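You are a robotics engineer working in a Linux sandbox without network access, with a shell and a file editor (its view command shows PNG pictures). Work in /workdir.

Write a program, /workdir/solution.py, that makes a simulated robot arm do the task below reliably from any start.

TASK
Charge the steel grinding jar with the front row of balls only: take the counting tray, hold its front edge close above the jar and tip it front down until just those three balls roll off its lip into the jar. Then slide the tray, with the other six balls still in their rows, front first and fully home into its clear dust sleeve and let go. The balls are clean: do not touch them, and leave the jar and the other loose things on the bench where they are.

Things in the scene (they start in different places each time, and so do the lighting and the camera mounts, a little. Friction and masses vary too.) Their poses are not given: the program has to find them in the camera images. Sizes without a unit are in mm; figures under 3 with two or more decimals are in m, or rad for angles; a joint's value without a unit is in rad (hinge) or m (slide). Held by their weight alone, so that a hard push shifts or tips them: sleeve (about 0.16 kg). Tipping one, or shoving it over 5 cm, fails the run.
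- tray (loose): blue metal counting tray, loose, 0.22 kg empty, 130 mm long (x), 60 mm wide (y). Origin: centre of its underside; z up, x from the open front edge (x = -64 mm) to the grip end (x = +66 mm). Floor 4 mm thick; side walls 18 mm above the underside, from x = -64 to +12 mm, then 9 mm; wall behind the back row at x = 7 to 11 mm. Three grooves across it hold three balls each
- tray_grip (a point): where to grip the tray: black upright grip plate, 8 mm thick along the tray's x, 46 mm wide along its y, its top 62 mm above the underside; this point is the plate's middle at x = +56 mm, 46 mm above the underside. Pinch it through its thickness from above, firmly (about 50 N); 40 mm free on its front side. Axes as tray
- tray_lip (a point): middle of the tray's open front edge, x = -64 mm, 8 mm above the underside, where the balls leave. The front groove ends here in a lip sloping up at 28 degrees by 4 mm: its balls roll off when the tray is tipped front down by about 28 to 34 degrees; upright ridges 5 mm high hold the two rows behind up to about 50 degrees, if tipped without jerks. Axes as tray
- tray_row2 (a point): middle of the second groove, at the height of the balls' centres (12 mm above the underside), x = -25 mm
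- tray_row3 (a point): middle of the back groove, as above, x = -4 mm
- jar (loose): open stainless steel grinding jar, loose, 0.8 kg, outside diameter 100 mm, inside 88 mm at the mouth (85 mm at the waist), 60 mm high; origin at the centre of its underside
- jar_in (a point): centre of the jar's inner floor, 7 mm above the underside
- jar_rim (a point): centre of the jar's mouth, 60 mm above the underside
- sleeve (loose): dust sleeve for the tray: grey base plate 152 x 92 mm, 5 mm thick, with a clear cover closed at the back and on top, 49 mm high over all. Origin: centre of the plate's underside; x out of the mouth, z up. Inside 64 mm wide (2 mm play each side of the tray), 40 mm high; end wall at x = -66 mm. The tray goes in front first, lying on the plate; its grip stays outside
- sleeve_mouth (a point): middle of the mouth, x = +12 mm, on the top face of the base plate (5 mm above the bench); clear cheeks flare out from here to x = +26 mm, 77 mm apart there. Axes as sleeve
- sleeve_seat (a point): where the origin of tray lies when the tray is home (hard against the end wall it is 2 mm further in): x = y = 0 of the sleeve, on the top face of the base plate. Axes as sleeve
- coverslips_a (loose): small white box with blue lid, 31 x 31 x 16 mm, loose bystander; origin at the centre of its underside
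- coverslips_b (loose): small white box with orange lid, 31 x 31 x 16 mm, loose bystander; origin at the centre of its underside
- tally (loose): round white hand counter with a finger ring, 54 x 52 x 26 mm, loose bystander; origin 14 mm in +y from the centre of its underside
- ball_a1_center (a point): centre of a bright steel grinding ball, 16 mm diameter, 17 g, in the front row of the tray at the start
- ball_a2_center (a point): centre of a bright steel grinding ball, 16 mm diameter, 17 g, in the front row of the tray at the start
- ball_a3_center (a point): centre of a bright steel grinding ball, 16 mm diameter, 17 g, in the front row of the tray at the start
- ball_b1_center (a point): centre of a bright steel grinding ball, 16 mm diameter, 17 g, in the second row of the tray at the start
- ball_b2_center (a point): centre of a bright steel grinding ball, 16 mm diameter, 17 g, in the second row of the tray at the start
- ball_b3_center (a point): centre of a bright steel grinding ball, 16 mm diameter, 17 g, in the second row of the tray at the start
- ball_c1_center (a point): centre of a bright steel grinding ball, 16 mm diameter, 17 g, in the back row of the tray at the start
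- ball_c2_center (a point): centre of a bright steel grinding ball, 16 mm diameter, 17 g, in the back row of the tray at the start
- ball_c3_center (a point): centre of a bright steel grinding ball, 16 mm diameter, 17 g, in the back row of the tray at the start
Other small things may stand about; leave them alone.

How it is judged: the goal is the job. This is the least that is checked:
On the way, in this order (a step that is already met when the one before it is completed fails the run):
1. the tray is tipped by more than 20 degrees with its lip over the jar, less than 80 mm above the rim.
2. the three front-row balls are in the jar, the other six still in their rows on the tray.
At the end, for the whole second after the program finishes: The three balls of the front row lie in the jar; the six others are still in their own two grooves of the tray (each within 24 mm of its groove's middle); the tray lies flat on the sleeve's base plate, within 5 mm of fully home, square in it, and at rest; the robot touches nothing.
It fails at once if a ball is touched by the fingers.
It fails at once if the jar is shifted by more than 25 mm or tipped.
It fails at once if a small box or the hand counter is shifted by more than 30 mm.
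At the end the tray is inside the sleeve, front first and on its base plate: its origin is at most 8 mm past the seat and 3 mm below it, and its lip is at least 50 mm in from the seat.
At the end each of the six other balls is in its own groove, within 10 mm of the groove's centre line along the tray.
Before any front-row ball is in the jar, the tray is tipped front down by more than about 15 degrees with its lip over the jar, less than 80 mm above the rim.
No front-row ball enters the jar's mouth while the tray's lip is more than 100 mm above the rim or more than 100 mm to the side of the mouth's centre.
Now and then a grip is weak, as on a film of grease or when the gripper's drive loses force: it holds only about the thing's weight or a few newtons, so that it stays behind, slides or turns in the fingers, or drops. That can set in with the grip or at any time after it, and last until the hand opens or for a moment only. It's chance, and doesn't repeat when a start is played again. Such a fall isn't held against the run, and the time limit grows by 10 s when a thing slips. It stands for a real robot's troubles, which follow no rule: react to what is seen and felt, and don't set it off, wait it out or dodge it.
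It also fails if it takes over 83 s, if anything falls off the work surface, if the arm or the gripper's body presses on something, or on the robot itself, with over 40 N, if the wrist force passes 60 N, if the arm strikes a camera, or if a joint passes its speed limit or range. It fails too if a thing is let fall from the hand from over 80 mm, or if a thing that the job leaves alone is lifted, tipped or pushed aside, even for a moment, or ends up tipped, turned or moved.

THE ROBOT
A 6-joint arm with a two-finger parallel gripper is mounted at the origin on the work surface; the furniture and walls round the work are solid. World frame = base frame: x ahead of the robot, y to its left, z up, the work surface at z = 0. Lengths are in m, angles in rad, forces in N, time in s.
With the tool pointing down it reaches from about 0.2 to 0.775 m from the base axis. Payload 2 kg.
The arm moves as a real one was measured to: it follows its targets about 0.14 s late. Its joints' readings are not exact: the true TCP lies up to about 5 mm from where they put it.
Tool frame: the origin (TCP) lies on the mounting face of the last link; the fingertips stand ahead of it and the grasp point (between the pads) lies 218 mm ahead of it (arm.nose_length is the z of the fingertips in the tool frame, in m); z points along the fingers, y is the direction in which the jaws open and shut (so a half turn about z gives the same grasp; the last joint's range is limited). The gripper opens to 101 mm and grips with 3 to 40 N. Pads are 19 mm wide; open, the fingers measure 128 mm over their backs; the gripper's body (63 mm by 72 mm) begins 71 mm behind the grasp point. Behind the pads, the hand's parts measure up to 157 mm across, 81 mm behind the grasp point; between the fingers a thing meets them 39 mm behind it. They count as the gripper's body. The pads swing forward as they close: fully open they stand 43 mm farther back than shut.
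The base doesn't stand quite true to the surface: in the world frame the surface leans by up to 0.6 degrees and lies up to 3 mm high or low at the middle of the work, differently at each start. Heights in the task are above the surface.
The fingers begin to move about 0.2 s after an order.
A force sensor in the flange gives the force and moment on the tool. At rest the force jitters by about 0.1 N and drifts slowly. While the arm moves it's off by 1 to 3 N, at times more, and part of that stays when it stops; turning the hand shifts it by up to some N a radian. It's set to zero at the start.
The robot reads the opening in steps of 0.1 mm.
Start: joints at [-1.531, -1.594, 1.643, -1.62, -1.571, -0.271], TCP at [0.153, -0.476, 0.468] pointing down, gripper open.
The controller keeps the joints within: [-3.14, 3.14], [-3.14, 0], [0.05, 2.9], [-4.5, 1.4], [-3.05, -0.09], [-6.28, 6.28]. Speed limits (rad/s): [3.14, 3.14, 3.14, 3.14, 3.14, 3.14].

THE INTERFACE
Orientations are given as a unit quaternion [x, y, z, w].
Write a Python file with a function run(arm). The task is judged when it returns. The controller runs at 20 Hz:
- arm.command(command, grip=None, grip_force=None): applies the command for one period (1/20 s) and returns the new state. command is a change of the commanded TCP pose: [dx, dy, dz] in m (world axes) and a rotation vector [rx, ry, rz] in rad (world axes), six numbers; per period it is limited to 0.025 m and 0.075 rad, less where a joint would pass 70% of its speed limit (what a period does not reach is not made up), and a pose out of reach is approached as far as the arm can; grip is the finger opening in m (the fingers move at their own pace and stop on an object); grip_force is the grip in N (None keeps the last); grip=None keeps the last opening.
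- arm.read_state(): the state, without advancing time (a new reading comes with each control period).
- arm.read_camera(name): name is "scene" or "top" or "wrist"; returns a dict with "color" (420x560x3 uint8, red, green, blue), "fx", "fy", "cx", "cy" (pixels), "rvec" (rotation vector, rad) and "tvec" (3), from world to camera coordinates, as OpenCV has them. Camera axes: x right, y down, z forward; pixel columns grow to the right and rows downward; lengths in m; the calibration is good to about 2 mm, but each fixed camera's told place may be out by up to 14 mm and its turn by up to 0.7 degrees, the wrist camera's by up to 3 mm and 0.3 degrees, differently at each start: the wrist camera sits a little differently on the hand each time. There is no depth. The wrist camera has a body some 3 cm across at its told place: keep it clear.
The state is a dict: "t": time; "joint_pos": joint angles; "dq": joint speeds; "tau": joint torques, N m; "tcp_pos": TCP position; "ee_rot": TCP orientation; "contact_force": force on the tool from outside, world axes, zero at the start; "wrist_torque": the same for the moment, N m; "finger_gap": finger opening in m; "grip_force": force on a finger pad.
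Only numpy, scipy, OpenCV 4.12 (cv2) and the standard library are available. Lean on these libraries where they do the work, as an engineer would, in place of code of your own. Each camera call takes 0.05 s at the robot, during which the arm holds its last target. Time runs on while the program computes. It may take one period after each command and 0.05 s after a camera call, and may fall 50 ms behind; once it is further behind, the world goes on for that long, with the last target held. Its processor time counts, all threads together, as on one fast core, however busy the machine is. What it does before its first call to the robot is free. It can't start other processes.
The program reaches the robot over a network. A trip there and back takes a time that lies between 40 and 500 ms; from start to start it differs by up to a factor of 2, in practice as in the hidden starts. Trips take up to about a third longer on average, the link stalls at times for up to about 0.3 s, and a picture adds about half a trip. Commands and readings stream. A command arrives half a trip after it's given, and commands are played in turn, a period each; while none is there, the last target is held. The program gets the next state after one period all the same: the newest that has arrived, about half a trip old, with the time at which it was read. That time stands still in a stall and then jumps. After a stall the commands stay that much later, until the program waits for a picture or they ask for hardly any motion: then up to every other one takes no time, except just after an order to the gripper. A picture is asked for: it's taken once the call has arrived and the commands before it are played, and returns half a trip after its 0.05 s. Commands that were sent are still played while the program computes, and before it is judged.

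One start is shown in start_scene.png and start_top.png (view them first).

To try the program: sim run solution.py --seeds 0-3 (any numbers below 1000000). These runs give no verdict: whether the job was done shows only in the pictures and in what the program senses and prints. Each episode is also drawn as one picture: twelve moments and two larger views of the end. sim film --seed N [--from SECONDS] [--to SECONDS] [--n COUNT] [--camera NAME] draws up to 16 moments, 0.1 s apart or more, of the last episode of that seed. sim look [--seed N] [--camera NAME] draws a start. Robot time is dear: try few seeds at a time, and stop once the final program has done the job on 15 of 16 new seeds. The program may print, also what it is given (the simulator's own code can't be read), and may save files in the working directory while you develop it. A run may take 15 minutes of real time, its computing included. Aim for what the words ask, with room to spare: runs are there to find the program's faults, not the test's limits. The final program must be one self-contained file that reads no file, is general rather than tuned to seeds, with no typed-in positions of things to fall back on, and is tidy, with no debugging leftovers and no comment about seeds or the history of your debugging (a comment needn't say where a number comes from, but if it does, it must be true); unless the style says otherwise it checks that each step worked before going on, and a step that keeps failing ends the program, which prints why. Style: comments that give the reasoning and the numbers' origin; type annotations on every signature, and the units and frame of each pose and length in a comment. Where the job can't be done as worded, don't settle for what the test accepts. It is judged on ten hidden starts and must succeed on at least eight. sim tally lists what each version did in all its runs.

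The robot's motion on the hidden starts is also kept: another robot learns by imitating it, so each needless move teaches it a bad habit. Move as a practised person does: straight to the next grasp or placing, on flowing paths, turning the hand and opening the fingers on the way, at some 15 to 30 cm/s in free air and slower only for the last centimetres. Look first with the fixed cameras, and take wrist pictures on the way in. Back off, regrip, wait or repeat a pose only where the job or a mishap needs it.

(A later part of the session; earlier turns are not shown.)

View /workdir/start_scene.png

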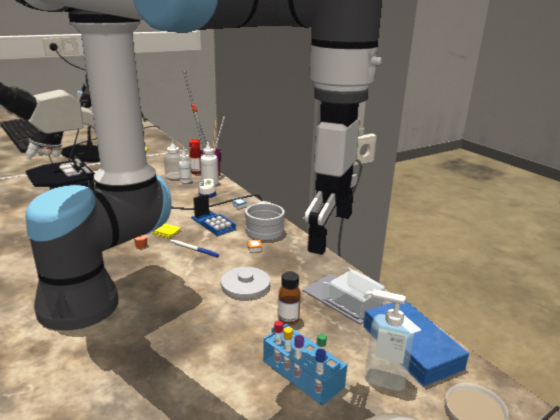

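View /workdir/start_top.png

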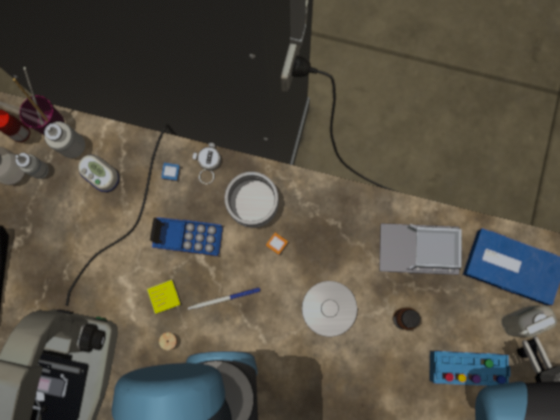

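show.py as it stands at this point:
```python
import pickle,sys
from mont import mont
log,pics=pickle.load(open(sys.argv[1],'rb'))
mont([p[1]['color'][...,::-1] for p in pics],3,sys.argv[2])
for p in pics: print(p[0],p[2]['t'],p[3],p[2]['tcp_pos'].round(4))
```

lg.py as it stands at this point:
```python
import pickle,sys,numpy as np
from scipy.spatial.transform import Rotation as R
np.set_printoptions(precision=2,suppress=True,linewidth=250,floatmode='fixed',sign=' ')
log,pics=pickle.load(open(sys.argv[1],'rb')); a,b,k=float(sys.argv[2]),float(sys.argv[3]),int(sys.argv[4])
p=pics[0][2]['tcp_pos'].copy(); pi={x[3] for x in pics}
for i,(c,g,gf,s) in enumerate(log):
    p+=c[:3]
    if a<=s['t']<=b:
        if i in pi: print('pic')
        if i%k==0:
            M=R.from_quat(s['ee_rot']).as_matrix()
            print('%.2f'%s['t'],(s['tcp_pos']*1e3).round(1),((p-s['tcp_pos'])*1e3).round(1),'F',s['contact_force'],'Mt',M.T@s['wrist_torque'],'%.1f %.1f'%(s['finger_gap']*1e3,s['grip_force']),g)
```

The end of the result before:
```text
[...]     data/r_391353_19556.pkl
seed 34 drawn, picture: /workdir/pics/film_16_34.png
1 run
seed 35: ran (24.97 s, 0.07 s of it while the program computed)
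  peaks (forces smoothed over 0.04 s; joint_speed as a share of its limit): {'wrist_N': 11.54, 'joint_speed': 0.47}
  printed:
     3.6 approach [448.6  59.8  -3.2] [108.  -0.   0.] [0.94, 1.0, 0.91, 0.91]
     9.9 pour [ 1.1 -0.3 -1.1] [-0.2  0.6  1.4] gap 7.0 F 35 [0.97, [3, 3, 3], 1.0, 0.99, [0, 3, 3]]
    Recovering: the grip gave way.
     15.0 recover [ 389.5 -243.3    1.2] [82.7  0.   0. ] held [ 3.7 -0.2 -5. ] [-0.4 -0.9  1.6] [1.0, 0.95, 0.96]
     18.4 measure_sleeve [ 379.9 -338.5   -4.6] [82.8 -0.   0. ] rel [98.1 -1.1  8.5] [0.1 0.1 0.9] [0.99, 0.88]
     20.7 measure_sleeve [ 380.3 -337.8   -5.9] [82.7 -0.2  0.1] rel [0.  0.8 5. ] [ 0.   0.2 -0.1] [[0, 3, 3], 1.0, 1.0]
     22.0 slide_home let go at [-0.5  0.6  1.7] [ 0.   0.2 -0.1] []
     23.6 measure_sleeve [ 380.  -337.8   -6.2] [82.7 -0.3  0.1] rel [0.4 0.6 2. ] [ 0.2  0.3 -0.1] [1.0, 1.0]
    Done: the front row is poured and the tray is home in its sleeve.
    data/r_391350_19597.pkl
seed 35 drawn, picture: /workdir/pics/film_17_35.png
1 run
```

```bash
cd /workdir; python3 show.py data/r_391353_19556.pkl m1.png; python3 lg.py data/r_391353_19556.pkl 5.5 15 3; echo; python3 lg.py data/r_391350_19597.pkl 10.5 14 2
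```

View /workdir/m1.png

```text
wrist 0.175 0 [ 0.1529 -0.476   0.4685]
top 0.425 0 [ 0.1529 -0.476   0.4685]
wrist 3.6333 59 [0.3887 0.1419 0.3341]
wrist 6.6333 114 [0.4143 0.1396 0.3366]
wrist 9.6 167 [0.3948 0.1519 0.3292]
wrist 13.4167 237 [0.4931 0.0834 0.3314]
5.53 [ 395.20  152.80  259.90] [-0.10 -0.00  1.30] F [ 0.20  1.93  4.61] Mt [-0.14  0.25  0.03] 7.0 34.2 0.0
5.68 [ 395.10  152.70  259.90] [-0.00 -0.00 10.70] F [ 1.30  1.43 -1.34] Mt [-0.03 -0.03 -0.03] 7.0 34.2 0.0
5.83 [ 395.00  152.70  262.70] [ 0.10 -0.00 27.00] F [ 1.28  1.21 -4.62] Mt [-0.21  0.01 -0.01] 7.0 34.6 0.0
5.98 [ 395.10  152.70  274.10] [ 0.30 -0.20 37.70] F [ 0.47  1.17 -5.17] Mt [-0.22 -0.01  0.00] 7.0 34.6 0.0
6.13 [ 395.30  152.70  293.30] [ 5.00 -3.50 35.70] F [ 1.12  1.92 -4.65] Mt [-0.22 -0.01 -0.02] 7.0 34.6 0.0
6.28 [ 396.50  151.90  314.10] [ 16.00 -11.10  22.00] F [ 1.02  0.71 -1.08] Mt [ 0.20  0.06 -0.01] 9.7 0.7 0.0
pic
6.73 [ 415.70  138.60  337.30] [ 0.40 -0.30  0.40] F [ 0.69  0.75 -2.63] Mt [-0.05 -0.00 -0.01] 6.2 42.1 0.0
6.88 [ 416.10  138.30  337.50] [-3.50  2.20  0.00] F [ 0.60  1.08 -2.74] Mt [-0.08 -0.00 -0.01] 6.2 42.1 0.0
7.03 [ 415.40  138.70  337.50] [-12.40   7.90  -2.70] F [ 1.06  1.40 -2.82] Mt [-0.05 -0.05 -0.00] 6.2 42.1 0.0
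7.18 [ 410.40  141.90  336.90] [-14.80   9.40 -10.70] F [ 0.95  1.26 -2.27] Mt [-0.05 -0.05 -0.00] 6.2 42.1 0.0
7.33 [ 401.70  147.50  333.00] [ -7.30   4.60 -19.60] F [ 1.03  1.50 -1.90] Mt [-0.11  0.04 -0.01] 6.2 42.1 0.0
7.48 [ 396.00  151.10  323.70] [ -1.60   1.00 -23.80] F [ 0.76  1.87 -1.68] Mt [-0.13  0.04 -0.01] 6.2 42.1 0.0
7.62 [ 394.70  152.00  311.70] [ -0.30   0.10 -24.70] F [ 1.11  1.31 -1.49] Mt [-0.09  0.01 -0.01] 6.2 42.1 0.0
7.78 [ 394.50  152.10  297.70] [ -0.10   0.00 -19.10] F [ 0.42  0.96 -2.18] Mt [-0.09  0.01 -0.01] 6.2 42.1 0.0
7.93 [ 394.40  152.10  285.80] [-0.00 -0.00 -9.80] F [ 1.09  1.62 -2.13] Mt [-0.09  0.01 -0.01] 6.2 42.1 0.0
8.08 [ 394.40  152.10  278.60] [ 0.00 -0.00 -2.70] F [ 1.27  1.73 -2.79] Mt [-0.09 -0.01 -0.01] 6.2 42.1 0.032
8.23 [ 394.40  152.10  276.20] [ 0.10 -0.00 -0.30] F [ 0.69  1.22 -2.15] Mt [-0.08  0.02 -0.01] 6.2 42.1 0.032
8.38 [ 394.40  152.10  275.80] [ 0.00 -0.00  0.10] F [ 1.20  2.25 -2.52] Mt [-0.22  0.02 -0.01] 7.0 24.8 0.032
8.53 [ 394.40  152.10  275.90] [-0.00 -0.00  0.10] F [ 1.00  1.56  0.47] Mt [ 0.01  0.01 -0.01] 24.9 0.0 0.032
8.68 [ 394.40  152.10  275.90] [-0.00 -0.00  3.50] F [ 0.76  1.63  0.06] Mt [ 0.01  0.00 -0.00] 32.1 0.0 0.032
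8.83 [ 394.40  152.10  276.50] [ 0.00 -0.00 16.10] F [ 0.73  1.55 -0.05] Mt [ 0.01 -0.01 -0.02] 32.1 0.0 0.032
8.98 [ 394.40  152.10  282.00] [ 0.20 -0.10 30.90] F [ 0.97  1.41 -1.06] Mt [-0.02  0.00 -0.01] 32.1 0.0 0.032
9.13 [ 394.60  152.10  296.60] [ 0.10 -0.10 29.70] F [ 1.26  1.75 -0.59] Mt [ 0.00 -0.01 -0.02] 32.1 0.0 0.032
9.28 [ 394.80  152.00  314.80] [-0.00 -0.10 14.80] F [ 1.04  1.66  0.51] Mt [ 0.00 -0.01 -0.03] 32.1 0.0 0.032
pic
9.76 [ 394.80  151.90  329.60] [ 0.00 -0.00 -0.40] F [ 1.44  1.18 -0.26] Mt [-0.00 -0.00 -0.03] 32.1 0.0 0.032
9.91 [ 394.80  151.90  329.60] [ 0.40 -0.10 -6.50] F [ 1.22  1.24  0.09] Mt [-0.01 -0.01 -0.03] 32.1 0.0 0.032
10.06 [ 394.90  151.90  328.00] [  1.00  -0.40 -19.70] F [ 1.63  1.10 -0.25] Mt [-0.01 -0.01 -0.03] 32.1 0.0 0.032
10.21 [ 395.40  151.80  320.10] [  1.00  -0.40 -28.40] F [ 1.11  1.49 -0.36] Mt [ 0.00  0.00 -0.02] 32.1 0.0 0.032
10.36 [ 396.10  151.50  305.30] [  0.40  -0.20 -27.60] F [ 0.72  1.55  0.29] Mt [ 0.01  0.00  0.01] 32.1 0.0 0.032
10.51 [ 396.50  151.40  289.70] [ -0.00  -0.00 -23.70] F [ 0.73  2.25  0.21] Mt [ 0.02  0.00 -0.01] 32.1 0.0 0.032
10.66 [ 396.60  151.30  275.90] [ -0.10  -0.00 -16.00] F [ 0.02  1.25  0.73] Mt [ 0.03  0.01 -0.01] 32.1 0.0 0.032
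10.81 [ 396.60  151.30  265.40] [-0.00 -0.00 -6.60] F [ 1.12  1.66 -0.19] Mt [ 0.00  0.00 -0.01] 32.1 0.0 0.032
10.96 [ 396.50  151.30  260.20] [ 0.00  0.00 -1.50] F [ 1.50  1.80 -0.23] Mt [-0.00  0.01 -0.02] 32.1 0.0 0.0
11.11 [ 396.50  151.30  259.00] [ 0.00  0.00 -0.20] F [ 0.93  1.46  0.72] Mt [ 0.02  0.00  0.00] 32.1 0.0 0.0
11.26 [ 396.50  151.30  258.80] [-0.00 -0.00 -0.00] F [ 0.40  1.80 -0.01] Mt [ 0.01 -0.00 -0.00] 25.9 0.0 0.0
11.41 [ 396.50  151.30  258.80] [-0.00 -0.00 -0.00] F [-4.35  1.69 16.10] Mt [ 0.04  1.50  0.02] 7.4 20.6 0.0
11.56 [ 396.60  151.30  259.00] [-0.10 -0.00  1.30] F [ 0.18  1.79  3.80] Mt [-0.08  0.13  0.02] 7.0 34.4 0.0
11.71 [ 396.50  151.30  259.00] [-0.00 -0.00 10.70] F [ 1.16  1.08 -1.51] Mt [ 0.01 -0.03 -0.03] 7.0 34.1 0.0
11.86 [ 396.40  151.30  262.00] [  0.10   0.00  26.90] F [ 1.55  1.35 -3.46] Mt [-0.11 -0.00 -0.01] 7.0 34.2 0.0
12.01 [ 396.50  151.30  273.30] [ 0.30 -0.20 37.70] F [ 0.81  1.48 -3.02] Mt [-0.10  0.00 -0.02] 7.0 34.2 0.0
12.16 [ 396.70  151.30  292.50] [ 4.60 -3.20 36.00] F [ 0.80  1.57 -2.53] Mt [-0.09  0.00 -0.02] 7.0 34.2 0.0
12.31 [ 397.80  150.60  313.40] [ 17.50 -12.20  22.00] F [ 1.19  1.33 -2.66] Mt [-0.15  0.05 -0.02] 7.0 34.2 0.0
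12.46 [ 404.20  146.20  328.70] [ 31.50 -22.00   6.50] F [ 0.19  1.61 -1.63] Mt [-0.17  0.10 -0.01] 7.0 34.2 0.0
12.61 [ 419.20  135.90  334.60] [ 38.00 -26.80  -0.70] F [-0.07  1.64 -1.70] Mt [-0.13  0.06 -0.00] 7.0 34.2 0.0
12.76 [ 439.20  122.00  334.80] [ 38.00 -27.10  -2.10] F [-0.44  0.97 -1.51] Mt [-0.10  0.01  0.00] 7.0 34.2 0.0
12.91 [ 460.30  107.10  333.60] [ 29.60 -21.30  -1.80] F [ 1.05  1.17 -2.28] Mt [-0.06 -0.02 -0.01] 7.0 34.2 0.0
13.06 [ 478.80   93.80  332.40] [ 14.50 -10.60  -0.80] F [ 0.97  0.94 -1.48] Mt [-0.03 -0.10  0.00] 7.0 34.2 0.0

10.57 [ 461.60 -139.90  351.40] [-15.30 -10.60   5.40] F [-3.05 -0.11 -4.91] Mt [ 1.59  0.09 -0.05] 7.0 35.1 0.0
10.68 [ 456.40 -143.60  353.60] [-16.00 -10.90   3.60] F [-3.11  0.92 -4.41] Mt [ 1.48  0.09 -0.03] 7.0 35.1 0.0
10.77 [ 451.20 -147.20  355.20] [-16.70 -11.20   1.70] F [-2.86  0.87 -4.67] Mt [ 1.35  0.14 -0.04] 7.0 35.1 0.0
10.88 [ 444.90 -151.40  356.40] [-16.30 -11.00  -0.50] F [-2.94  1.48 -5.13] Mt [ 1.20  0.14 -0.03] 7.0 35.1 0.0
10.97 [ 439.00 -155.30  356.70] [-16.50 -11.10  -2.60] F [-3.10  0.74 -1.88] Mt [ 0.75  0.28 -0.02] 8.6 1.6 0.0
11.07 [ 433.10 -159.30  356.20] [-14.30  -9.70  -3.30] F [-2.86  1.16 -3.91] Mt [ 0.82  0.16 -0.00] 9.3 3.9 0.0
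pic
11.44 [ 418.50 -169.10  352.50] [-0.50 -0.40  0.10] F [-3.22  1.76 -3.87] Mt [ 0.55  0.19 -0.00] 9.2 4.0 0.0
11.54 [ 418.20 -169.40  352.40] [-0.60 -0.70  0.50] F [-2.88  1.87 -4.14] Mt [ 0.50  0.18 -0.00] 9.2 4.1 0.0
11.64 [ 418.00 -169.50  352.40] [-2.40 -2.40  1.60] F [-2.80  1.70 -3.91] Mt [ 0.46  0.18  0.00] 9.2 4.2 0.0
11.74 [ 417.80 -169.70  352.50] [-5.80 -5.60  3.20] F [-2.96  2.13 -4.07] Mt [ 0.41  0.15 -0.01] 9.2 4.3 0.0
11.83 [ 416.90 -170.60  353.00] [-9.80 -9.30  4.40] F [-2.45  2.80 -4.18] Mt [ 0.29  0.13  0.00] 9.2 4.5 0.0
11.94 [ 414.40 -173.00  354.20] [-11.90 -11.10   3.00] F [-2.00  2.69 -4.07] Mt [ 0.19  0.10  0.00] 9.2 4.6 0.0
12.03 [ 410.90 -176.30  355.60] [-11.70 -10.80  -1.60] F [-2.07  3.30 -4.57] Mt [ 0.10  0.13  0.02] 9.2 4.7 0.0
12.14 [ 406.00 -180.80  356.70] [-8.40 -7.60 -9.10] F [-3.08  2.92 -3.67] Mt [ 0.07  0.17  0.01] 9.2 4.5 0.0
12.24 [ 401.90 -184.50  355.60] [ -4.70  -4.30 -16.30] F [-3.06  2.57 -3.32] Mt [-0.01  0.17  0.02] 9.2 4.5 0.0
12.34 [ 399.20 -187.00  351.50] [ -2.00  -1.80 -21.20] F [-3.00  2.83 -3.22] Mt [-0.11  0.17  0.03] 9.2 4.6 0.0
12.44 [ 397.90 -188.20  344.80] [ -0.70  -0.60 -23.50] F [-3.03  3.44 -3.25] Mt [-0.22  0.18  0.02] 9.2 4.8 0.0
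12.54 [ 397.40 -188.60  336.60] [ -0.20  -0.20 -24.30] F [-2.98  3.02 -3.24] Mt [-0.27  0.16  0.01] 9.2 5.0 0.0
12.64 [ 397.30 -188.70  327.90] [ -0.10  -0.10 -24.60] F [-2.69  2.75 -3.81] Mt [-0.29  0.15  0.00] 9.2 5.1 0.0
12.74 [ 397.30 -188.80  319.40] [ -0.00  -0.00 -25.10] F [-2.25  2.75 -3.09] Mt [-0.28  0.11  0.02] 9.2 5.0 0.0
12.84 [ 397.20 -188.80  310.60] [ -0.00  -0.00 -24.70] F [-2.76  3.24 -2.65] Mt [-0.30  0.14  0.00] 9.2 5.0 0.0
12.94 [ 397.20 -188.80  301.60] [ -0.00  -0.00 -22.40] F [-1.81  2.74 -3.16] Mt [-0.29  0.12  0.02] 9.2 5.0 0.0
13.04 [ 397.20 -188.80  292.80] [  0.00  -0.00 -17.40] F [-2.54  3.25 -3.80] Mt [-0.30  0.14  0.02] 9.2 5.1 0.0
13.14 [ 397.20 -188.80  284.90] [  0.00  -0.00 -10.80] F [-2.59  3.30 -3.75] Mt [-0.30  0.14  0.02] 9.2 5.1 0.0
13.24 [ 397.20 -188.70  279.00] [ 0.10 -0.10 -5.10] F [-2.39  3.29 -3.78] Mt [-0.29  0.14  0.01] 9.2 5.2 0.0
13.34 [ 397.20 -188.70  275.70] [ 0.10 -0.10 -1.70] F [-3.01  2.46 -4.41] Mt [-0.27  0.13  0.00] 9.2 5.1 0.032
13.44 [ 397.20 -188.80  274.30] [ 0.10 -0.00 -0.30] F [-1.27  5.02 -4.36] Mt [-1.01  0.04  0.02] 6.6 45.1 0.032
13.54 [ 397.20 -188.70  273.80] [ 0.10 -0.10  0.20] F [-2.14  3.14 -3.48] Mt [-0.28  0.10  0.02] 6.6 46.0 0.032
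13.64 [ 397.20 -188.80  273.80] [ 0.00 -0.00  0.10] F [-2.47  3.11  0.13] Mt [-0.11  0.12  0.01] 11.6 0.0 0.032
13.74 [ 397.20 -188.80  274.00] [ 0.00 -0.00  0.10] F [-2.12  3.15  0.13] Mt [-0.11  0.12  0.01] 24.2 0.0 0.032
13.84 [ 397.20 -188.80  274.00] [ 0.00  0.00  1.50] F [-2.25  3.04  0.02] Mt [-0.11  0.12  0.02] 31.9 0.0 0.032
13.94 [ 397.20 -188.80  274.00] [ 0.00 -0.00  6.60] F [-2.19  3.12  0.02] Mt [-0.10  0.13  0.03] 32.1 0.0 0.032
```

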